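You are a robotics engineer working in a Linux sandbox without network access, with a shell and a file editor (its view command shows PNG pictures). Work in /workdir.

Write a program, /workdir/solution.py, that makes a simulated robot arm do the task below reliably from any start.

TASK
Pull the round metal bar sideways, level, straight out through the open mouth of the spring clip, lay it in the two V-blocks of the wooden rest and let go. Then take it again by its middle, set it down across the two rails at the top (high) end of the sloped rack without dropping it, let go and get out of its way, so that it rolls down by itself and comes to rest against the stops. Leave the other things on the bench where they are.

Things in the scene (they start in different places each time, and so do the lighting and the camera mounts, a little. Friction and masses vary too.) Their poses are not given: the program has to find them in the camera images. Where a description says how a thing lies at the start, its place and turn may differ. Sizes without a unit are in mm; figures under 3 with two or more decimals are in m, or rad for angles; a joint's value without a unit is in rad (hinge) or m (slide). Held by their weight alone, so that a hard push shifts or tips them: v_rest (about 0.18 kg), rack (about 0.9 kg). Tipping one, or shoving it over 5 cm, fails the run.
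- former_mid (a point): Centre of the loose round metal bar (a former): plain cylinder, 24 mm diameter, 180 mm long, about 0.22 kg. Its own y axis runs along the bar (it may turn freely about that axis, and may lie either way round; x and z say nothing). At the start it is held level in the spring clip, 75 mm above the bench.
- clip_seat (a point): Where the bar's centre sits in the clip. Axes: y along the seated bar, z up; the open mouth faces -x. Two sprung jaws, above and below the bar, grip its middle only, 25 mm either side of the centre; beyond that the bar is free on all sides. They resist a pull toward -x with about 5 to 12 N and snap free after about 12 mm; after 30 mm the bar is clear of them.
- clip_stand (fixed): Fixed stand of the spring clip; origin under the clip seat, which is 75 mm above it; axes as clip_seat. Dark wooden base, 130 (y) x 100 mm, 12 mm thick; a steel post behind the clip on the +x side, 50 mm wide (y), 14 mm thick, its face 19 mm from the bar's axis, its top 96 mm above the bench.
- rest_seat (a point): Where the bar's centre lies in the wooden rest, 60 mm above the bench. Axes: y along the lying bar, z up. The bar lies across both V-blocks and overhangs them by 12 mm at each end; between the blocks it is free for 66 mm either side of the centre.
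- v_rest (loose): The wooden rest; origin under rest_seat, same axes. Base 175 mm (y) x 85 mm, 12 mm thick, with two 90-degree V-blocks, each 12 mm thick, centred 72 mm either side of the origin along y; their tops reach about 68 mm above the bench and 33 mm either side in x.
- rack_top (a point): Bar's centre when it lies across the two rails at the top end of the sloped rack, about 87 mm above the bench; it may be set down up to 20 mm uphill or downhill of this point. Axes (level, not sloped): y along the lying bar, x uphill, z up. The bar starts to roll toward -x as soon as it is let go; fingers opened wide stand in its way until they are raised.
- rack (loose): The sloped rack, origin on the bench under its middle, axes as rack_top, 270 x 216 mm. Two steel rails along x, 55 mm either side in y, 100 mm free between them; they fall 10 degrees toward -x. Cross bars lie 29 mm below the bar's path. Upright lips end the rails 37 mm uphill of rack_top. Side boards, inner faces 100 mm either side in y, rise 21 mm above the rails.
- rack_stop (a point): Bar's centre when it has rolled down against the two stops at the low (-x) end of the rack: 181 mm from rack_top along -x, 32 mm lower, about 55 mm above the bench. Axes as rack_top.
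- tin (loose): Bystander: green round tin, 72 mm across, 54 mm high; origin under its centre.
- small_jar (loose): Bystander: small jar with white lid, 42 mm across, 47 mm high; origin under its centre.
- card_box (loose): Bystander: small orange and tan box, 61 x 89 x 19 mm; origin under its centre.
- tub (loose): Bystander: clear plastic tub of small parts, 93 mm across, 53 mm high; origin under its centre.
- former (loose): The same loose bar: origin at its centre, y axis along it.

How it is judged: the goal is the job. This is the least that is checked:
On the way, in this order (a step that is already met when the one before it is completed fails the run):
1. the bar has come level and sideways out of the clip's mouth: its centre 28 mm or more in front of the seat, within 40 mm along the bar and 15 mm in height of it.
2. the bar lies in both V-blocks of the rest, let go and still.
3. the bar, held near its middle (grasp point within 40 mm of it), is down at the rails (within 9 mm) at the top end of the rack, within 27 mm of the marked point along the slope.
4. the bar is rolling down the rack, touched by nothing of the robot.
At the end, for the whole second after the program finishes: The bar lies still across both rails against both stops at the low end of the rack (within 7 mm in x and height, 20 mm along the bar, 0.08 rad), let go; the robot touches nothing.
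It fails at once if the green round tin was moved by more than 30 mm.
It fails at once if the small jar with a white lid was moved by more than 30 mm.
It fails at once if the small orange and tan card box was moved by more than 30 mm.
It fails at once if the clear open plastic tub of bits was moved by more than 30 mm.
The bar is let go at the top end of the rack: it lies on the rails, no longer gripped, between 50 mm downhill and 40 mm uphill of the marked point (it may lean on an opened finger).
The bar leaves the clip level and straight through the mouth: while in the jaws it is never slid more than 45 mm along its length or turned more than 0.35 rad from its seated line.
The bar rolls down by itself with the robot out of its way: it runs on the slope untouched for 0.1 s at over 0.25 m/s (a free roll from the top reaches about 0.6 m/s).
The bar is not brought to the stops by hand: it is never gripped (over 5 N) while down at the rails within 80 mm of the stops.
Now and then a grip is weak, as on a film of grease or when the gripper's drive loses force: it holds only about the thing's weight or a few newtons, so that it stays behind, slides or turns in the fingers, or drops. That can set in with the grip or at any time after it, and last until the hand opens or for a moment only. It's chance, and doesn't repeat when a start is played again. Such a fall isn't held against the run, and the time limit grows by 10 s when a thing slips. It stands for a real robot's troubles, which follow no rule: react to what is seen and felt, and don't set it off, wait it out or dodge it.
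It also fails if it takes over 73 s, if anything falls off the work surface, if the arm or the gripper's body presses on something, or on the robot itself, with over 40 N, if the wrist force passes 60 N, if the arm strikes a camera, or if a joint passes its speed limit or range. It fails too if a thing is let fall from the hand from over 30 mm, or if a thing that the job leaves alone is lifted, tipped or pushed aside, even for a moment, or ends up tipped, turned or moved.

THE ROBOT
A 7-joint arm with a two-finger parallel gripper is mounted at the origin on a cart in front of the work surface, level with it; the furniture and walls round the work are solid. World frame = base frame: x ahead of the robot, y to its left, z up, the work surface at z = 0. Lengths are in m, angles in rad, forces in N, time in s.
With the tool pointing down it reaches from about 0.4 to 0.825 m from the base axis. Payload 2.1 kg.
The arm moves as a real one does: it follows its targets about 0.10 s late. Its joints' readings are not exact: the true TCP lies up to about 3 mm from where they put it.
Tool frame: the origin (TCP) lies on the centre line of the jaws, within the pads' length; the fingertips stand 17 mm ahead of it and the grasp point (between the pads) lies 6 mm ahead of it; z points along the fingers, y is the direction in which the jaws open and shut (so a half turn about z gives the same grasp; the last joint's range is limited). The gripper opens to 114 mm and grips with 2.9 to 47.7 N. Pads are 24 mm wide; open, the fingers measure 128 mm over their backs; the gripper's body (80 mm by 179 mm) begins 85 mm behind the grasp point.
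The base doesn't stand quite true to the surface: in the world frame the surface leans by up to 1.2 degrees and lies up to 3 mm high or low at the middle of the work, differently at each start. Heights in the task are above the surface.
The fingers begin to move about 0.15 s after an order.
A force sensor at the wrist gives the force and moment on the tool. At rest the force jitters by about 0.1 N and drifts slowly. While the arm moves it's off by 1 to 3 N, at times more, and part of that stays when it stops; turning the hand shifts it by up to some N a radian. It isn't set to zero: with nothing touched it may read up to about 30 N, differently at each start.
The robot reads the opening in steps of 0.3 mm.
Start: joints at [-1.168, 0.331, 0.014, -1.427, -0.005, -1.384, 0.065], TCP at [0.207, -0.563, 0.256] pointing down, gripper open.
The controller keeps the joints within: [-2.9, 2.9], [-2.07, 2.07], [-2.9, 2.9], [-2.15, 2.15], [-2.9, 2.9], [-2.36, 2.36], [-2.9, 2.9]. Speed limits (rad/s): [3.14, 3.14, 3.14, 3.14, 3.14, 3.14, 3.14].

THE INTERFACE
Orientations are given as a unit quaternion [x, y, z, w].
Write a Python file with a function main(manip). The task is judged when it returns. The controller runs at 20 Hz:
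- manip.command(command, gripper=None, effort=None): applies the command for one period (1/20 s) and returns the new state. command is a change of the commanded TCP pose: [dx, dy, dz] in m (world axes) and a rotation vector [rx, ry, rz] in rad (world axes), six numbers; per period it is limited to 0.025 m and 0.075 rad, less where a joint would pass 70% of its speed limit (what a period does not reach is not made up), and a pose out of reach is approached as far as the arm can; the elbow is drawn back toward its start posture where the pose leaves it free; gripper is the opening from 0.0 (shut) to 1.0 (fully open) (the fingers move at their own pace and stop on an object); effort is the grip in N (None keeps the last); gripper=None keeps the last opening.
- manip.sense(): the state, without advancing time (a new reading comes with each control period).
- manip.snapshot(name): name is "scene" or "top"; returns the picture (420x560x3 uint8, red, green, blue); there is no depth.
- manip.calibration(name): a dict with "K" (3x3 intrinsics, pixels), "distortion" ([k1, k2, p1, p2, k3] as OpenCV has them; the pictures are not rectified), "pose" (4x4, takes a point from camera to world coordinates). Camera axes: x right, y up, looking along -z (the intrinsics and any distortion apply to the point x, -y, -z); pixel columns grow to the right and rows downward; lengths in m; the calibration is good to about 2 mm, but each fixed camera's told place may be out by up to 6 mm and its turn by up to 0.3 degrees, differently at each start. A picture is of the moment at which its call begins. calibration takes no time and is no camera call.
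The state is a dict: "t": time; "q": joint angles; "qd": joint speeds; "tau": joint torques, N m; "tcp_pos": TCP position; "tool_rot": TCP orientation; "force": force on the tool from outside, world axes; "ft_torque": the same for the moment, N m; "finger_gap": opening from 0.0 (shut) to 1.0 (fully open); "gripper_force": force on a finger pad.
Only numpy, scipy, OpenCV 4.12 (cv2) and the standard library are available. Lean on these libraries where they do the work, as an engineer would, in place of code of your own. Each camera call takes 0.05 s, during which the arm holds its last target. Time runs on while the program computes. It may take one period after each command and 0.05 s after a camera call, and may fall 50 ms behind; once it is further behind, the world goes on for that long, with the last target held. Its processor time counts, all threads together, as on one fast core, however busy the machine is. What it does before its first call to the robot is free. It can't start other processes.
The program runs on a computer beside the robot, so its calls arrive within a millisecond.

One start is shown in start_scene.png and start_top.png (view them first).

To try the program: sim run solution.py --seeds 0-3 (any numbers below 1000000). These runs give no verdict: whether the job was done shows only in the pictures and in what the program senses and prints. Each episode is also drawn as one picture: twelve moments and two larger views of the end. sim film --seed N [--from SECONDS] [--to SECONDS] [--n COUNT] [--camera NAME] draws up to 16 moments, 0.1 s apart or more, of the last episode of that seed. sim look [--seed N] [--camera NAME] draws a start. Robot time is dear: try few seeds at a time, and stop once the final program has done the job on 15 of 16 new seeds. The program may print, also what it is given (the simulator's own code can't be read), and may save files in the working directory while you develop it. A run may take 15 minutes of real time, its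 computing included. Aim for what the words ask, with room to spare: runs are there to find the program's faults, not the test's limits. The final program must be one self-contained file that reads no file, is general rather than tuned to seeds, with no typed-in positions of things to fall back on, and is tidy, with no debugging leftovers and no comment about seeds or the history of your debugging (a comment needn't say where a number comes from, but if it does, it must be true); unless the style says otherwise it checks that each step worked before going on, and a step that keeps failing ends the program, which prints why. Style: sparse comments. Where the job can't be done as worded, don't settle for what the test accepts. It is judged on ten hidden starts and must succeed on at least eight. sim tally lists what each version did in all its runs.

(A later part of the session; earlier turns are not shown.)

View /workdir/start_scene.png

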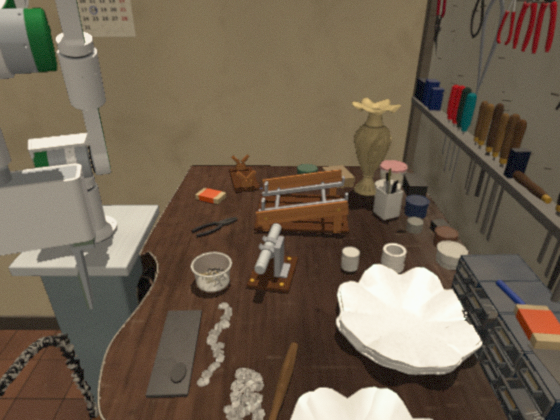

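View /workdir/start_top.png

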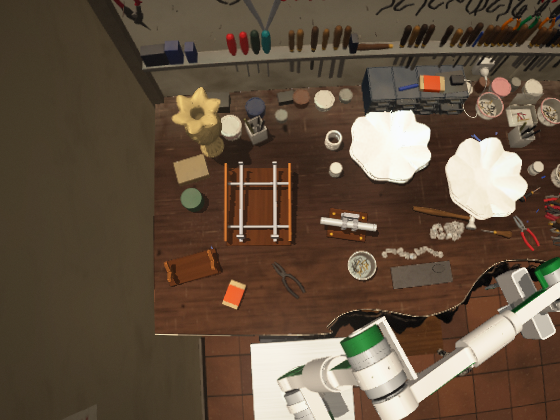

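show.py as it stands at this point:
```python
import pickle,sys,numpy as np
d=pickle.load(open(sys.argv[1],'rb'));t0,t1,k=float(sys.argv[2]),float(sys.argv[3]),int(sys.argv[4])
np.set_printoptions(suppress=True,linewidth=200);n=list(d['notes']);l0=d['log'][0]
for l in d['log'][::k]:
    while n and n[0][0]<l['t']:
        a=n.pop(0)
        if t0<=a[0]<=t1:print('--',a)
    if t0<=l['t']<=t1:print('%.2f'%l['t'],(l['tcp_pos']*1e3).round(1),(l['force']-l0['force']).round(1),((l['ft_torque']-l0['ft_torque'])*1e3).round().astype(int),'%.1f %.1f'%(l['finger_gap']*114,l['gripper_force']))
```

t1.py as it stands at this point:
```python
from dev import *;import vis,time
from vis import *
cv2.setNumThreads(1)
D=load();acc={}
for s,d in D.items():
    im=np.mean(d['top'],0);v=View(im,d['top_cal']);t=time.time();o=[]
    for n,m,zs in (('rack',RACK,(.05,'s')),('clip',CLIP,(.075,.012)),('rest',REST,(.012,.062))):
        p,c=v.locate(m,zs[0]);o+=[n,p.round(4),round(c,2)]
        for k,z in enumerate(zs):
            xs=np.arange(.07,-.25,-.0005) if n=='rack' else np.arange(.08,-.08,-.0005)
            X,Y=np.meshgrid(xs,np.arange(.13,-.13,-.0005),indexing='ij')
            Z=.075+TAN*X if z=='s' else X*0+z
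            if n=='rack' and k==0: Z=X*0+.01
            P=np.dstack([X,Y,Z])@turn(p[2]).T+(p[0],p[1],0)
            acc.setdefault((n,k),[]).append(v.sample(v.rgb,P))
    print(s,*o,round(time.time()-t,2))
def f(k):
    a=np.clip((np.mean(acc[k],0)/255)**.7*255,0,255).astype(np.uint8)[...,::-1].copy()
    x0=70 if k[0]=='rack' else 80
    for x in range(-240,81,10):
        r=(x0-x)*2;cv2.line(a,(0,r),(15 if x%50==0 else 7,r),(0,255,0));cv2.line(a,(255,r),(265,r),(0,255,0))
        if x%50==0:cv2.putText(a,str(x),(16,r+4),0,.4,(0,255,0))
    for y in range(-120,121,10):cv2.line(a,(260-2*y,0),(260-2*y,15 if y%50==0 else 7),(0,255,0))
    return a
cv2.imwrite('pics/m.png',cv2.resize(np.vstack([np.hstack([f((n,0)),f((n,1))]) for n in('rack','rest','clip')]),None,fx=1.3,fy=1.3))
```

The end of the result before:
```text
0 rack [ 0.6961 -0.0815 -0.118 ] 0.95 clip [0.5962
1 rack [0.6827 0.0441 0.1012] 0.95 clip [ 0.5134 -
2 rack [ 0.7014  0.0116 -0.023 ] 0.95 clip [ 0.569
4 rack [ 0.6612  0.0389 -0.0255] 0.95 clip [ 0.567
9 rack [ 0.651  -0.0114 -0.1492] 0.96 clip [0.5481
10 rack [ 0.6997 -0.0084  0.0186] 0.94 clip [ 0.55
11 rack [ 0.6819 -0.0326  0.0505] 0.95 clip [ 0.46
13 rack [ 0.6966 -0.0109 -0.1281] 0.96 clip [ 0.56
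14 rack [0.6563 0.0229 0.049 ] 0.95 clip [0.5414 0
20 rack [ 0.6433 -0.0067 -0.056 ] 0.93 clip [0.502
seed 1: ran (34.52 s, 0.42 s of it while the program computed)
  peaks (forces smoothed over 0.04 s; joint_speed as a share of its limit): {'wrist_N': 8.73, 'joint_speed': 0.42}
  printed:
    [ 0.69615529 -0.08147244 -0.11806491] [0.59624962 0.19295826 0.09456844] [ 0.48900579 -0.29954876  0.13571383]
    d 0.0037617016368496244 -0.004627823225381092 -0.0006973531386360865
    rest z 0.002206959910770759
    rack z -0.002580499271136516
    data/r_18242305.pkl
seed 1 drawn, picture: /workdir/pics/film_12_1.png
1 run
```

View /workdir/pics/film_12_1.png

```bash
cd /workdir; python3 show.py data/r_18242305.pkl 3.5 33 2
cat > shots.py <<'E'
import pickle,sys,cv2,numpy as np
d=pickle.load(open(sys.argv[1],'rb'));L=[]
for n,st,im in d['shots'][int(sys.argv[2]):]:
    c=cv2.resize(im[100:340,140:440,::-1],None,fx=1.6,fy=1.6,interpolation=cv2.INTER_CUBIC);cv2.putText(c,'%.1f'%st['t'],(5,20),0,.6,(0,255,0));L.append(c)
L=L[:20]
while len(L)%4:L.append(L[0]*0)
cv2.imwrite('pics/m.png',np.vstack([np.hstack(L[i:i+4]) for i in range(0,len(L),4)]))
E
python3 shots.py data/r_18242305.pkl 1
```

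View /workdir/pics/m.png

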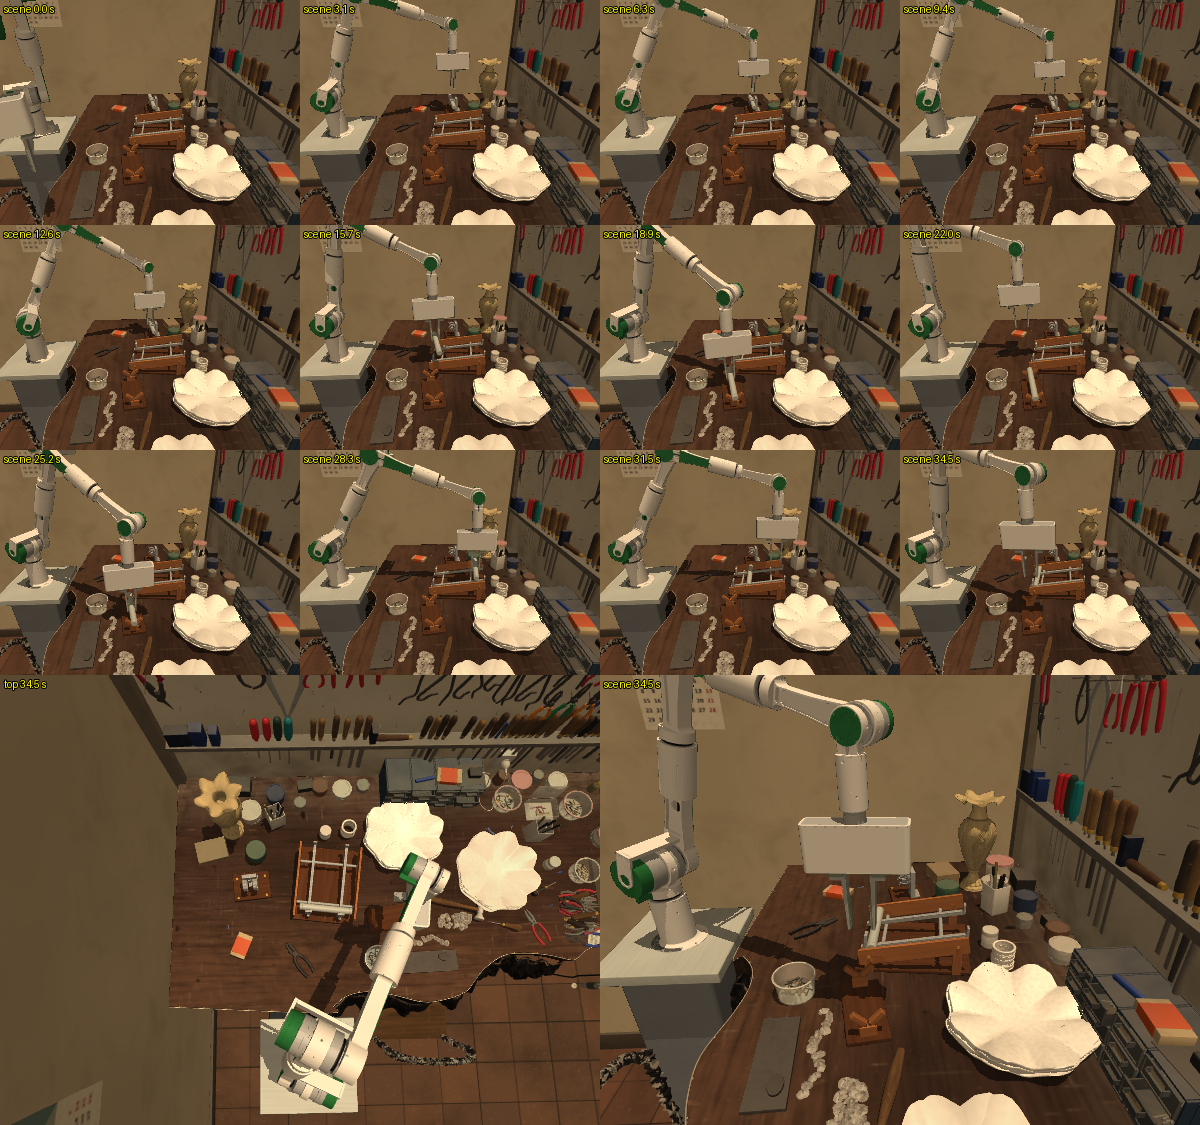

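```text
3.52 [611.4 177.9 142. ] [-3.2 -0.9 -0.1] [ 3  1 13] 8.9 0.0
3.62 [609.7 177.3 135. ] [-0.8 -1.  -1.3] [10  0 17] 8.9 0.0
3.72 [609.9 177.6 133.6] [-1.1 -0.8 -0.2] [ 10 -12  10] 8.9 0.0
3.82 [609.6 177.9 132.9] [-0.8 -0.5 -0.4] [ 7 -5  7] 8.9 0.0
3.92 [608.5 177.6 132.3] [-1.7 -0.4 -0.4] [ 4  0 14] 8.9 0.0
-- (3.9667, 'ztouch')
4.02 [616.7 181.4 132. ] [-1.4 -1.5 -0.5] [-97 -37  13] 8.9 0.0
4.12 [622.9 195.9 129.5] [ 0.3 -2.7  0.8] [-155  -64    4] 8.9 0.0
4.22 [622.7 202.1 129.7] [-1.2 -0.7  0. ] [60 20  4] 8.9 0.0
4.32 [623.5 197.1 129.2] [-0.4 -1.  -0.3] [ 7  7 12] 8.9 0.0
4.42 [622.8 191.8 127.8] [-1.9 -1.5  0.4] [-35  95  10] 8.9 0.0
4.52 [624.  191.9 126.4] [-0.6 -0.9  0.3] [-12  -4  21] 8.9 0.0
4.62 [623.7 194.5 124.9] [-1.  -1.   0.4] [-9  7 13] 8.9 0.0
4.72 [623.2 197.5 123.5] [-1.  -1.1  0.1] [18 31 15] 8.9 0.0
4.82 [622.9 200.6 122.1] [-1.2 -0.1 -0.1] [53 12 15] 8.9 0.0
4.92 [623.5 198.9 120.7] [-1.5 -0.9 -0.3] [-18  16   7] 8.9 0.0
5.02 [624.1 197.4 119.3] [-1.3 -1.3  0.5] [-12   8   8] 8.9 0.0
5.12 [624.5 196.9 118. ] [-1.2 -0.8  0.4] [-3  6 12] 8.9 0.0
5.22 [624.8 196.6 116.7] [-1.1 -0.4  0.2] [-6 15 14] 8.9 0.0
5.32 [625.1 196.5 115.3] [-1.5 -0.7  0.6] [-6 10 12] 8.9 0.0
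5.42 [625.1 196.5 113.9] [-1.2 -1.  -0.1] [-6 11  7] 8.9 0.0
5.52 [624.9 196.4 112.4] [-1.8 -1.   2.6] [-25 149   9] 8.9 0.5
5.62 [624.9 196.4 112.3] [-3.1 -0.7  8.2] [ -5 295   2] 8.9 4.0
5.72 [624.9 196.4 112.3] [-1.6 -0.7  5.8] [ 26 -28  16] 8.9 2.9
5.82 [624.  196.2 112.8] [-1.8 -0.6 -0.7] [10  9 19] 8.9 0.0
5.92 [621.5 195.4 114.9] [-1.8 -0.4 -0.5] [-12  -3   0] 8.9 0.0
6.02 [623.1 197.2 117.4] [-1.  -0.9 -0.4] [-61 -31  18] 8.9 0.0
6.12 [623.6 207.5 120.6] [-1.1  0.4  0.3] [28 23  6] 8.9 0.0
6.22 [621.2 227.4 121. ] [-1.4  0.3  2.1] [-33   4  10] 8.9 0.0
6.32 [618.4 246.3 120.6] [-1.9 -0.1 -0.8] [44 22 14] 8.9 0.0
6.42 [618.5 253.7 120.1] [-1.1 -0.1  0.6] [24 11 16] 8.9 0.0
6.52 [618.9 253.5 118.2] [-1.2 -1.2  0.3] [15  1 16] 8.9 0.0
6.62 [619.9 251.2 113.3] [-1.2 -0.4 -0.5] [ -2 -15  16] 8.9 0.0
-- (6.6167, 'ytouch')
6.72 [619.8 250.1 109.2] [-1.9 -1.9  0.3] [-2 -5  7] 8.9 0.0
6.82 [619.5 249.7 108.4] [-1.1 -0.8 -0.2] [-9  3 12] 8.9 0.0
6.92 [619.3 249.6 108.2] [-1.6 -0.4 -0.1] [10 13 14] 8.9 0.0
7.02 [619.3 248.1 107.8] [-1.  -0.9  0.2] [-4  8 19] 8.9 0.0
7.12 [619.3 246.5 107.4] [-1.8 -0.2  0.4] [-5  4 12] 8.9 0.0
7.22 [619.4 245.  107.1] [-1.2 -0.6 -0.2] [-2  4 17] 8.9 0.0
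7.32 [619.4 243.5 106.8] [-1.6 -1.2  0.3] [-7 11 11] 8.9 0.0
7.42 [619.5 242.1 106.6] [-1.4 -1.   0. ] [-8 10  8] 8.9 0.0
7.52 [619.6 240.6 106.3] [-1.6 -0.7  0.4] [-8  9 10] 8.9 0.0
7.62 [619.7 239.1 106.1] [-1.6 -0.7 -0.4] [-3 -1  7] 8.9 0.0
7.72 [619.8 237.6 106.1] [-1.  -0.8  0.4] [-3  6 10] 8.9 0.0
7.82 [620.  236.3 106.7] [-1.6 -0.7  1. ] [-5  7  7] 8.9 0.0
7.92 [620.2 235.  107.1] [-1.7 -1.1  0.3] [-3 12 12] 8.9 0.0
8.02 [620.3 233.7 107.4] [-1.2 -0.5  0.6] [-4 12 24] 8.9 0.0
8.12 [620.4 232.4 107.5] [-1.2 -0.6  0.4] [-8  5 16] 8.9 0.0
8.22 [620.4 231.2 107.6] [-1.  -0.2 -0.4] [-5 12 15] 8.9 0.0
8.32 [620.6 229.8 107.6] [-1.7 -1.   0.1] [-2  5  8] 8.9 0.0
8.42 [620.8 228.  107.7] [-1.2 -0.8  0.6] [47 14  6] 8.9 0.3
8.52 [620.8 227.9 107.7] [-2.1  0.8  0.4] [297 118  19] 8.9 0.7
8.62 [620.8 227.8 107.7] [-2.4  2.   0.4] [538 234  24] 8.9 1.3
8.72 [620.9 227.7 107.7] [-3.   2.9  0.4] [779 329  31] 8.9 1.9
8.82 [620.8 227.9 107.8] [-1.1  1.  -2.1] [475 -10  33] 8.9 1.0
8.92 [620.2 228.3 110.9] [-2.2 -0.7 -0.2] [-2 -9  6] 8.9 0.0
9.02 [619.7 230.4 112.4] [-1.2 -1.4 -0.7] [  1 -13   8] 8.9 0.0
9.12 [618.7 232.4 113.9] [-0.4 -0.8  0.8] [ 25 -87   9] 12.1 0.0
9.22 [608.5 231.3 114.9] [-0.5 -0.8  0.9] [ -8 -11  16] 23.5 0.0
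9.32 [598.  231.1 115.9] [-1.2 -0.9 -0.3] [-21  28  15] 37.0 0.0
9.42 [594.3 233.6 116.3] [-1.5 -0.5 -0.3] [31 21 20] 50.5 0.0
9.52 [594.1 233.1 116. ] [-1.1 -1.  -0. ] [-1  2 15] 58.9 0.0
9.62 [594.3 232.9 116.1] [-1.2 -0.7  0.2] [-2  6 19] 59.7 0.0
9.72 [594.6 232.9 115.9] [-0.9 -0.9  0.5] [-6  7 13] 60.0 0.0
9.82 [595.3 233.1 112.6] [-0.1 -1.1  1.8] [ 2 -9 12] 60.0 0.0
9.92 [595.  233.  101.5] [-1.6 -0.5 -0. ] [-4  1 15] 60.0 0.0
10.02 [594.3 232.8  88.9] [-1.1 -0.1 -0.7] [-8  8 18] 60.0 0.0
10.12 [593.9 232.6  81.2] [-1.  -1.3  0.2] [-10  10  17] 60.0 0.0
10.22 [594.3 232.7  79.8] [-0.6 -1.1  0.2] [-3 -3 15] 60.0 0.0
10.32 [594.3 232.7  79.7] [-0.8 -1.1  0.2] [-4  8 18] 60.0 0.0
-- (10.3667, 'close')
10.42 [594.2 232.6  79.6] [-0.9 -0.9  0. ] [-6 10 27] 60.0 0.0
10.52 [594.1 232.6  79.5] [-0.8 -1.1  0.3] [-1  3 14] 60.0 0.0
10.62 [594.  232.6  79.3] [-0.6 -0.7  0.1] [ 0  3 13] 51.7 0.0
10.72 [593.9 232.5  79.2] [-1.1 -0.9  0.1] [-7 14 18] 38.8 0.0
10.82 [595.3 233.   79.1] [-2.  -0.2 -0.3] [-72 -78  44] 25.3 0.2
10.92 [595.7 233.2  79.1] [ 0.  -0.7  0.1] [ -10 -150   36] 24.4 3.9
11.02 [595.5 233.1  79.2] [ 0.6 -0.6 -0.4] [  54 -353   60] 24.4 4.0
11.12 [595.6 233.1  79.3] [ 0.5 -0.5 -0.6] [  71 -299   62] 24.4 4.0
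11.22 [595.7 233.1  79.3] [-0.3 -0.5 -0. ] [  59 -132   44] 24.4 3.9
11.32 [595.9 233.1  79.2] [-1.1 -0.4  0.1] [61 25 21] 24.1 3.9
11.42 [596.  233.1  79.3] [-1.  -0.6 -0.2] [66 23 15] 24.1 3.9
11.52 [596.2 233.1  79.4] [-1.  -1.1 -0. ] [54 23  9] 24.1 3.9
11.62 [596.1 233.   79.5] [-1.5 -0.6 -0.4] [89 30  8] 24.1 3.9
11.72 [596.1 232.9  79.5] [-1.2 -1.  -0.2] [76 30  4] 24.1 3.9
11.82 [596.2 232.8  79.4] [-1.4 -1.  -1.5] [89 30  6] 23.5 44.5
11.92 [596.3 232.7  79.4] [-1.5 -1.  -1.5] [81 29  9] 23.5 44.5
12.02 [596.3 232.7  79.4] [-1.1 -1.2 -1.6] [85 24 10] 23.5 44.5
12.12 [596.3 232.7  79.4] [-1.2 -1.2 -1.6] [84 31 15] 23.5 44.5
-- (12.1667, 'pull')
12.22 [596.3 232.7  79.4] [-1.1 -1.2 -1.6] [86 28 16] 23.5 44.5
12.32 [596.2 232.7  79.5] [-1.2 -1.4 -1.8] [63 16 13] 23.5 44.5
12.42 [596.2 233.   79.2] [-1.2 -1.5  0.3] [-15 -20  22] 23.5 44.5
12.52 [595.7 233.   79.1] [-1.1 -1.   1.7] [-108 -109   28] 23.5 44.5
12.62 [593.9 232.2  79.6] [ 4.1  0.4 -1.7] [ 270 -927  136] 23.5 44.6
12.72 [586.1 230.   79.1] [-0.5 -2.9 -0. ] [ -98 -263   67] 23.5 44.6
12.82 [575.1 229.9  78.1] [-2.4 -1.6 -1.7] [-56 281 -18] 23.5 44.5
12.92 [573.2 233.4  78.8] [-0.6 -0.3 -1.4] [165  30  -3] 23.5 44.5
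13.02 [568.1 231.9  79.4] [-1.7 -1.7 -1.7] [90 27  3] 23.5 44.5
13.12 [562.2 230.   79.5] [-1.5  0.  -1.4] [82 62  9] 23.5 44.5
13.22 [559.2 229.6  79.6] [-0.4 -1.2 -1.2] [97 13 15] 23.5 44.5
13.32 [556.6 229.2  79.7] [-0.8 -0.2 -2. ] [97 37 13] 23.5 44.5
13.42 [555.1 229.   79.7] [-1.3 -1.1 -2. ] [85 39 15] 23.5 44.5
13.52 [554.8 228.9  79.7] [-1.1 -0.5 -1.7] [86 23 13] 23.5 44.5
13.62 [554.8 228.9  79.7] [-1.  -0.8 -2. ] [96 22 15] 23.5 44.5
-- (13.7167, 'lift')
13.82 [554.8 228.9  79.9] [-0.5 -1.1 -2.7] [90 16 16] 23.5 44.5
13.92 [554.1 228.8  84. ] [-1.5 -0.9 -2.9] [120  15   6] 23.5 44.5
14.02 [552.6 227.9  97.6] [-1.1 -2.1 -3.5] [100  30  13] 23.5 44.5
14.12 [553.1 228.  115.7] [-0.4 -1.1 -2.4] [96 11  9] 23.5 44.5
14.22 [554.1 228.4 132.9] [-1.6 -1.7 -0.7] [101  17  13] 23.5 44.5
14.32 [554.4 228.6 145.2] [-1.4 -0.5 -1.1] [93 26 10] 23.5 44.5
-- (14.4167, 'carry')
14.52 [554.1 228.6 149.4] [-1.6 -0.5 -2.3] [102  33   6] 23.5 44.5
14.62 [554.6 227.2 150.6] [-1.3  0.4 -1.9] [154  62   4] 23.5 44.5
14.72 [555.1 218.6 151. ] [-1.6 -0.3 -1.5] [148   5  81] 23.5 44.5
14.82 [552.2 201.8 150.5] [-1.2 -0.7 -2.4] [132  22  16] 23.5 44.5
14.92 [549.5 180.4 150.5] [-1.  -0.1 -2. ] [130  24   4] 23.5 44.5
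15.02 [546.3 154.7 150.7] [-1.7 -1.9 -1.5] [132  18  15] 23.5 44.5
15.12 [542.5 124.9 150.9] [-2.  -0.5 -2.6] [127  22   5] 23.5 44.5
15.22 [538.1  91.6 151.1] [-2.7 -0.8 -4. ] [124  25  16] 23.5 44.5
15.32 [532.8  55.6 151.4] [-1.3  0.8 -4.2] [106  10  25] 23.5 44.5
15.42 [526.1  17.8 151.5] [-0.4 -2.   0.3] [ 82 102   3] 23.5 44.5
15.52 [521.2 -20.5 151.7] [-1.6  1.1 -0.7] [91 18  0] 23.5 44.5
15.62 [515.9 -58.7 151.9] [-2.1 -1.  -2.4] [82 10  1] 23.5 44.5
15.72 [509.3 -96.  152.2] [-2.   0.1 -3.2] [74 56 16] 23.5 44.5
15.82 [ 503.2 -132.4  152. ] [-1.9 -1.7 -4.4] [ 19  36 -15] 23.5 44.5
15.92 [ 498.6 -164.4  152.3] [ 0.1 -1.1 -2.6] [71 15  8] 23.5 44.5
16.02 [ 494.6 -193.   152.4] [-1.3 -1.4 -2.1] [47 35  5] 23.5 44.5
16.12 [ 491.1 -217.3  152.5] [-2.3 -2.4 -3.4] [43 32 14] 23.5 44.5
16.22 [ 488.3 -236.8  152.5] [-2.6 -1.3 -2.9] [40 26  2] 23.5 44.5
16.32 [ 486.2 -251.8  152.6] [-0.4 -0.6 -1.6] [21 43 12] 23.5 44.5
16.42 [ 486.2 -259.9  152.4] [-1.4 -1.2 -2.1] [20 38  7] 23.5 44.5
16.52 [ 487.2 -261.1  151.5] [-2.  -0.8 -1.9] [83 62  5] 23.5 44.5
16.62 [ 491.4 -261.7  147.6] [ 0.  -1.  -0.8] [65 -2  7] 23.5 44.5
16.72 [ 492.9 -261.8  134.9] [-1.1 -0.4 -1.7] [78  0 15] 23.5 44.5
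16.82 [ 489.7 -260.2  118. ] [-2.   1.  -3.3] [165 155 -27] 23.5 44.5
16.92 [ 489.8 -260.2  102.1] [ 0.2 -1.  -1.4] [90 40  1] 23.5 44.5
17.02 [ 489.5 -260.1   90.8] [-0.6 -0.8 -2.4] [91 30  3] 23.5 44.5
17.12 [ 489.5 -260.    86.8] [-1.  -0.6 -2.5] [113  31  16] 23.5 44.5
17.22 [ 489.7 -260.4   86.3] [-1.1 -0.5 -2.2] [82 24 11] 23.5 44.5
17.32 [ 489.4 -260.5   85.7] [-0.9 -0.8 -2.1] [91 31 11] 23.5 44.5
17.42 [ 489.2 -260.5   85.1] [-0.9 -0.7 -2.1] [107  17  13] 23.5 44.5
-- (17.5167, 'lower')
17.62 [ 487.1 -261.3   84.9] [-1.2 -0.6 -2.2] [84 30  6] 23.5 44.5
17.72 [ 487.3 -261.2   85.3] [-0.8 -0.3 -2.3] [90 24  4] 23.5 44.5
17.82 [ 487.4 -261.3   85.3] [-1.  -0.5 -2.2] [85 20  3] 23.5 44.5
17.92 [ 487.4 -261.3   84.4] [-0.7 -0.4 -2. ] [94 28  2] 23.5 44.5
18.02 [ 487.5 -261.3   83.5] [-1.2 -0.6 -1.9] [90 22  4] 23.5 44.5
18.12 [ 487.7 -261.4   82.6] [-0.7 -0.9 -1.8] [93 29  8] 23.5 44.5
18.22 [ 487.8 -261.5   81.5] [-0.7 -1.1 -1.2] [83 28 -1] 23.5 44.5
18.32 [ 487.7 -261.4   79.6] [-0.6 -0.6 -2.1] [88 40 12] 23.5 44.5
18.42 [ 487.6 -261.3   77.6] [-1.1 -1.  -1.8] [91 23  9] 23.5 44.5
18.52 [ 487.5 -261.3   75.7] [-1.3 -0.6 -1.5] [93 35  8] 23.5 44.5
18.62 [ 487.4 -261.3   74. ] [-0.8 -0.5 -2. ] [85 28 10] 23.5 44.5
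18.72 [ 487.4 -261.3   72.3] [-0.9 -1.3 -1.9] [85 30 10] 23.5 44.5
18.82 [ 487.4 -261.3   70.8] [-1.  -1.1 -2. ] [86 21  6] 23.5 44.5
18.92 [ 487.4 -261.3   69.3] [-1.  -1.2 -1.3] [111   2   0] 23.5 44.5
19.02 [ 488.6 -261.5   68. ] [-0.8 -0.9 -1.2] [132 -41  -4] 23.5 44.5
19.12 [ 488.9 -261.7   66.6] [-1.  -0.9 -0.8] [ 83 -45  -8] 23.5 44.5
19.22 [ 489.  -261.8   66.2] [-0.9 -0.8  4.6] [ 43 -20 -40] 23.5 44.5
19.32 [ 489.  -261.8   66.1] [-0.6 -0.5  6.6] [ 83 -40 -32] 23.5 44.5
19.42 [ 489.  -261.8   66.1] [-0.7 -0.6  7.3] [ 59 -38 -46] 23.5 44.5
-- (19.4667, 'open')
19.52 [ 489.  -261.8   66.1] [-0.8 -0.6  8.4] [ 63 -34 -44] 23.5 44.5
19.62 [ 489.  -261.8   66.1] [-0.9 -0.5  9.1] [ 64 -31 -56] 23.5 44.5
19.72 [ 488.7 -261.7   64.1] [-1.6 -1.1  0.3] [-7  5 12] 31.9 0.0
19.82 [ 486.3 -261.2   63.6] [-0.3 -1.3  0.1] [ 3  8 14] 44.5 0.0
19.92 [ 485.8 -261.4   63.5] [-0.9 -1.   0.3] [ 1 15 16] 49.4 0.0
20.02 [ 486.4 -261.3   63.4] [-0.9 -0.9 -0.2] [-8 -2 11] 50.0 0.0
20.12 [ 486.7 -261.2   63.3] [-1.1 -0.7 -0.1] [-8 -1 11] 50.0 0.0
20.22 [ 486.7 -261.1   64.5] [-1.4 -0.1 -0.2] [-5  3  7] 50.0 0.0
20.32 [ 484.9 -260.2   73.2] [-1.2 -1.2 -1.2] [-1  3  6] 50.0 0.0
20.42 [ 484.5 -260.1   90. ] [-0.4  0.  -1.4] [-1  3 11] 50.0 0.0
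20.52 [ 485.5 -260.5  109.2] [-0.6 -0.5  1.1] [-5 -5  8] 50.0 0.0
20.62 [ 485.8 -260.6  126.6] [-2.  -2.  -0.9] [4 0 7] 50.0 0.0
20.72 [ 486.  -260.7  138.7] [-0.7 -1.3  0.9] [ 2  3 11] 50.0 0.0
20.82 [ 486.3 -260.6  143.2] [-1.1 -1.4 -0.2] [-8 10 14] 50.0 0.0
20.92 [ 487.7 -257.8  146.5] [-2.  -2.7 -0.6] [-48  21   6] 50.0 0.0
21.02 [ 485.3 -244.2  150.2] [-0.6 -1.4  0.4] [-42  -4  16] 50.0 0.0
21.12 [ 481.8 -223.2  155.6] [-0.9 -0.1 -0.2] [-31  11   7] 50.0 0.0
21.22 [ 477.6 -197.2  162.6] [-3.  -1.2 -1. ] [-24   4  12] 50.0 0.0
21.32 [ 472.8 -167.8  170.6] [-2.1 -2.  -1.2] [-14   5   4] 50.0 0.0
21.42 [ 466.9 -137.3  178.8] [-0.9 -0.5  0.7] [-1  1  9] 50.0 0.0
21.52 [ 461.  -106.8  186.5] [-1.9  0.5 -1.2] [81 -3  9] 50.0 0.0
21.62 [456.6 -82.4 193.2] [-2.2 -1.8 -0.4] [27 10  4] 50.0 0.0
21.72 [453.1 -63.4 198.3] [-0.9 -1.2  2.4] [37 17 12] 50.0 0.0
21.82 [451.2 -52.  201.3] [-1.  -0.1  1. ] [44 14 11] 50.0 0.0
21.92 [450.4 -48.4 201.8] [-1.7 -0.9  0.3] [7 3 3] 50.0 0.0
22.02 [450.1 -48.4 201.7] [-1.2 -0.9 -0.4] [-2 -6 13] 50.0 0.0
22.22 [449.7 -50.  201.7] [-0.7 -0.4  0.5] [33 12 15] 50.0 0.0
22.32 [449.9 -54.7 199. ] [-0.2 -1.2  0.3] [45 -4  6] 50.0 0.0
22.42 [451.6 -68.  194.5] [-0.5 -1.3 -0.4] [36 13  7] 50.0 0.0
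22.52 [455.3 -88.6 188.7] [-1.4 -1.6  0.6] [31 10  8] 50.0 0.0
22.62 [ 459.9 -115.2  181.4] [ 0.2 -1.4  1.1] [22  8  7] 50.0 0.0
22.72 [ 465.2 -145.9  172.9] [-1.2 -3.3  1. ] [ 5 12  7] 50.0 0.0
22.82 [ 470.8 -178.7  163.9] [-0.5 -0.6  0.7] [-1  5 18] 50.0 0.0
22.92 [ 476.2 -211.5  154.9] [ 0.7 -0.8  0.3] [-15  -5  10] 50.0 0.0
23.02 [ 481.  -243.3  146.5] [ 0.  -0.4 -0.3] [-27   9   7] 50.0 0.0
23.12 [ 486.4 -269.9  139.4] [-2.1 -0.3 -2.5] [-26   1   9] 50.0 0.0
23.22 [ 488.9 -289.7  134. ] [ 0.8 -1.5  0.1] [-28   5  12] 50.0 0.0
23.32 [ 490.6 -302.1  131.2] [-1.5 -1.3  0.6] [-51   4   9] 50.0 0.0
23.42 [ 491.9 -305.   130.1] [-0.9 -0.7  0.4] [-30  -3  13] 50.0 0.0
23.52 [ 493.1 -304.1  126.5] [-0.7 -0.8  0.1] [35 34  9] 50.0 0.0
23.62 [ 496.3 -305.2  114.4] [-0.5 -1.7  0.9] [-24 -21   6] 50.0 0.0
23.72 [ 494.7 -304.1   97.8] [-2.3 -2.  -0.5] [-9  4  5] 50.0 0.0
23.82 [ 493.5 -303.4   81.9] [-0.4 -2.8 -0.3] [-19   1  14] 50.0 0.0
23.92 [ 493.3 -303.3   70.7] [-1.3 -1.6 -0.4] [-3  9 15] 50.0 0.0
24.02 [ 493.3 -303.3   66.7] [-1.  -0.2 -0.4] [-2 10 12] 50.0 0.0
24.12 [ 493.5 -303.7   66.3] [-1.  -0.9 -0.1] [-6 -3 12] 50.0 0.0
24.22 [ 493.3 -303.8   66. ] [-1.3 -0.5  0.3] [-1  8 10] 50.0 0.0
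24.32 [ 493.2 -303.8   65.7] [-1.1 -1.2  0.2] [-5  8 11] 50.0 0.0
-- (24.3167, 'close2')
24.42 [ 493.2 -303.9   65.5] [-1.1 -0.6  0.1] [-5 14  6] 50.0 0.0
24.52 [ 493.1 -303.8   65.2] [-0.9 -0.5 -0.2] [-3  8  7] 47.1 0.0
24.62 [ 493.  -303.8   65. ] [-1.  -0.6 -0.1] [-6 11  6] 35.3 0.0
24.72 [ 495.  -304.4   64.9] [-1.2 -1.1 -0. ] [-97  75   1] 23.3 44.9
24.82 [ 495.1 -304.4   64.8] [-0.5 -0.6  1.4] [  41 -133   14] 23.3 44.8
24.92 [ 495.1 -304.3   64.8] [ 0.2 -1.3  0.7] [ -99 -261   10] 23.3 44.8
25.02 [ 494.3 -304.1   64.9] [ 0.2 -1.4  0.4] [ -65 -211   13] 23.3 44.8
25.12 [ 493.6 -303.9   64.9] [ 0.3 -1.1  0.2] [ -71 -180   14] 23.3 44.8
-- (25.1167, 'lift2')
25.22 [ 492.7 -303.5   65.1] [-0.1 -0.6 -1.7] [ -34 -110    9] 23.3 44.8
25.32 [ 489.8 -302.5   68.7] [-0.6 -0.9 -2.4] [15 -1 14] 23.3 44.8
25.42 [ 487.2 -301.5   80.7] [-2.4  0.5 -1.9] [ 64 117  11] 23.3 44.8
25.52 [ 490.5 -303.1   98.8] [-1.2 -0.5 -4.4] [ 5 -1 13] 23.3 44.8
25.62 [ 491.1 -303.4  117.7] [-0.6 -0.5 -2.4] [16  3 10] 23.3 44.8
25.72 [ 490.4 -303.1  134.2] [-0.7 -2.5 -2.7] [ 2 10 14] 23.3 44.8
25.82 [ 490.5 -303.1  145.4] [-1.9 -0.1 -1.7] [7 7 5] 23.3 44.8
26.02 [ 491.9 -303.2  149.8] [-1.1 -1.  -2.1] [-9 14 20] 23.3 44.8
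26.12 [ 495.1 -301.   151.2] [-1.7 -1.8 -2.8] [-40  72   8] 23.3 44.8
26.22 [ 504.4 -292.7  152.5] [-0.8 -1.5 -2.2] [-46  65  12] 23.3 44.8
26.32 [ 519.9 -277.   152.8] [-0.2 -0.5 -2.8] [-52  61   9] 23.3 44.8
26.42 [ 541.6 -254.2  152.7] [-3.1 -1.9 -2.9] [-60  67  16] 23.3 44.8
26.52 [ 566.9 -226.5  152.6] [-0.7 -1.5 -2.5] [-11  36  23] 23.3 44.8
26.62 [ 592.5 -199.7  152.6] [-2.1 -0.5 -4.5] [ 5 16 24] 23.3 44.8
26.72 [ 618.2 -172.9  152.6] [-4.3 -1.6 -1.5] [11  4 15] 23.3 44.8
26.82 [ 642.9 -146.1  152.6] [-4.  -2.7 -2.1] [ 7 -2 23] 23.3 44.8
26.92 [ 665.5 -120.9  152.4] [-3.   0.5 -0.3] [ 95 -15  23] 23.3 44.8
27.02 [ 684.  -103.   152.4] [-1.1 -0.6 -0.3] [ 44 -38  29] 23.3 44.8
27.12 [695.6 -90.1 152.2] [-2.9 -1.4 -0.9] [ 61 -59  19] 23.3 44.8
27.32 [700.7 -84.9 151.3] [-2.3 -1.5 -1.6] [-17  -4  21] 23.3 44.8
27.42 [699.4 -85.6 149.7] [-4.  -0.9 -0.5] [ 32 243  18] 23.3 44.8
27.52 [703.8 -86.5 141.4] [-1.8 -2.  -0.1] [  1 -49  28] 23.3 44.8
27.62 [701.  -86.7 126.8] [-2.  -0.4 -0.9] [-9 -1 24] 23.3 44.8
27.72 [699.5 -87.  114.5] [-2.7 -0.8 -2.9] [-8 -7 21] 23.3 44.8
27.82 [699.4 -86.8 110.3] [-2.6 -1.2 -1.8] [-6 -3 26] 23.3 44.8
27.92 [700.1 -86.5 110.2] [-2.4 -1.1 -2.1] [ 10 -13  20] 23.3 44.8
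28.02 [700.1 -86.3 110.2] [-2.3 -0.9 -1.8] [ 2  8 26] 23.3 44.8
28.12 [700.1 -86.2 110.1] [-2.1 -1.1 -1.8] [ 0  5 28] 23.3 44.8
-- (28.1167, 'lower2')
28.22 [700.2 -86.2 109.9] [-2.1 -0.8 -2.1] [ 1  0 31] 23.3 44.8
28.32 [700.2 -86.2 109.8] [-1.9 -1.3 -2. ] [11  1 25] 23.3 44.8
28.42 [700.2 -86.2 109.7] [-2.1 -1.5 -2. ] [-12   3  26] 23.3 44.8
28.52 [700.4 -85.6 109. ] [-1.9 -1.4 -1.5] [ 3  7 25] 23.3 44.8
28.62 [700.6 -85.3 107.9] [-2.5 -1.4 -2. ] [ 0 -1 31] 23.3 44.8
28.72 [700.6 -85.  106.2] [-2.4 -1.3 -1.8] [10  6 27] 23.3 44.8
28.82 [700.5 -84.8 104.4] [-2.  -1.1 -2. ] [-3 10 36] 23.3 44.8
28.92 [700.5 -84.7 102.7] [-2.5 -1.3 -2. ] [13  4 24] 23.3 44.8
29.02 [700.5 -84.7 101.1] [-1.8 -1.1 -2. ] [-6 10 27] 23.3 44.8
29.12 [700.5 -84.6  99.5] [-1.8 -0.8 -2.2] [ 3  4 24] 23.3 44.8
29.22 [700.6 -84.6  98. ] [-2.9 -0.8 -2.3] [ 2  7 24] 23.3 44.8
29.32 [700.5 -84.8  96.5] [-2.7 -1.5 -1.9] [-1 14 26] 23.3 44.8
29.42 [700.5 -85.1  95. ] [-2.3 -0.9 -1.9] [-4  7 25] 23.3 44.8
29.52 [700.5 -85.2  93.5] [-2.2 -1.  -2.1] [-4 13 26] 23.3 44.8
29.62 [700.5 -85.3  92. ] [-2.  -1.3 -2. ] [-4 11 25] 23.3 44.8
29.72 [700.5 -85.3  90.5] [-2.2 -1.2 -1.7] [-4 10 28] 23.3 44.8
29.82 [700.5 -85.3  89. ] [-2.5 -1.3 -2.3] [ 1 13 23] 23.3 44.8
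29.92 [700.5 -85.3  88.4] [-3.4 -1.3  2.4] [-31 262  -7] 23.3 44.8
30.02 [700.5 -85.3  88.3] [-4.9 -0.8  5. ] [ 20 547  -4] 23.3 44.8
30.12 [700.5 -85.3  88.3] [-5.3 -0.7  6.3] [ 38 639  -9] 23.3 44.8
30.22 [700.5 -85.3  88.3] [-5.4 -0.7  6.4] [ 29 633  -8] 23.3 44.8
-- (30.2167, 'open2')
30.32 [700.5 -85.3  88.3] [-5.4 -0.7  6.5] [ 31 651  -7] 23.3 44.8
30.42 [701.7 -85.3  87.7] [-1.2 -0.8 -0.3] [ 12  12 108] 26.4 0.1
30.52 [701.1 -85.1  86.2] [-2.6 -1.7 -0.3] [ 0 23 22] 34.5 0.1
30.62 [700.9 -85.   85.8] [-2.3 -1.3  0.3] [ 3 33 29] 35.9 0.1
30.72 [700.8 -85.1  85.8] [-2.5 -0.8 -0. ] [ 8 45 16] 35.9 0.1
30.82 [700.3 -85.2  85.8] [-2.3 -1.8  0.2] [-6 17 29] 35.9 0.1
30.92 [697.2 -85.   87.2] [-1.7 -1.8 -2. ] [12 76 41] 35.9 0.1
31.02 [697.7 -85.4 100.4] [-2.6 -2.6 -2.3] [-5 30 24] 35.9 0.1
31.12 [699.5 -86.  120.6] [-1.2 -1.  -1.4] [-8 -8 27] 35.9 0.0
31.22 [699.9 -85.9 139.7] [-2.9 -0.9  0.8] [-10  -1  28] 35.9 0.0
31.32 [700.2 -85.9 155.1] [-2.6 -0.6  0.5] [ 5  2 32] 35.9 0.0
31.42 [700.5 -85.8 163.8] [-2.2 -1.5  1.6] [-9 -6 31] 35.9 0.0
31.52 [699.9 -85.9 166.4] [-2.4 -0.8  0. ] [-10  -9  22] 35.9 0.0
31.62 [695.3 -89.7 169.1] [-1.5  0.1 -1.5] [69 -5 29] 35.9 0.0
31.72 [ 681.6 -105.   172.3] [-3.3 -1.3  0.7] [18 -1 17] 35.9 0.0
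31.82 [ 663.9 -125.2  177.3] [-3.2 -1.   0.9] [  5 -15  25] 35.9 0.0
31.92 [ 642.5 -148.8  183.4] [-1.4 -1.3  0. ] [ 12 -18  30] 35.9 0.0
32.02 [ 618.5 -175.1  190.2] [-3.7 -2.  -0.9] [-8 -1 26] 35.9 0.0
32.12 [ 592.9 -202.3  197.1] [-1.7 -1.3 -2. ] [-8 -1 25] 35.9 0.0
32.22 [ 566.8 -229.5  203.8] [-4.2 -2.2 -1. ] [-13  -1  31] 35.9 0.0
32.32 [ 543.7 -254.7  210. ] [-3.2 -1.5 -1.1] [-46  30  25] 35.9 0.0
32.42 [ 524.9 -274.5  215.1] [-3.2  0.1 -1.2] [-38  33  26] 35.9 0.0
32.52 [ 510.5 -289.8  218.9] [-1.5 -1.9 -0.3] [-41  43  27] 35.9 0.0
32.62 [ 501.7 -299.1  220.9] [-2.9 -1.6 -0.3] [-40  35  28] 35.9 0.0
32.72 [ 498.5 -302.3  221.1] [-2.8 -1.6  0.6] [-52  37  17] 35.9 0.0
32.82 [ 500.2 -299.6  220.5] [-2.  -0.8 -0.5] [-15 -11  27] 35.9 0.0
32.92 [ 501.4 -297.1  220.2] [-1.8 -1.1  0.5] [ 11 -16  33] 35.9 0.0
```

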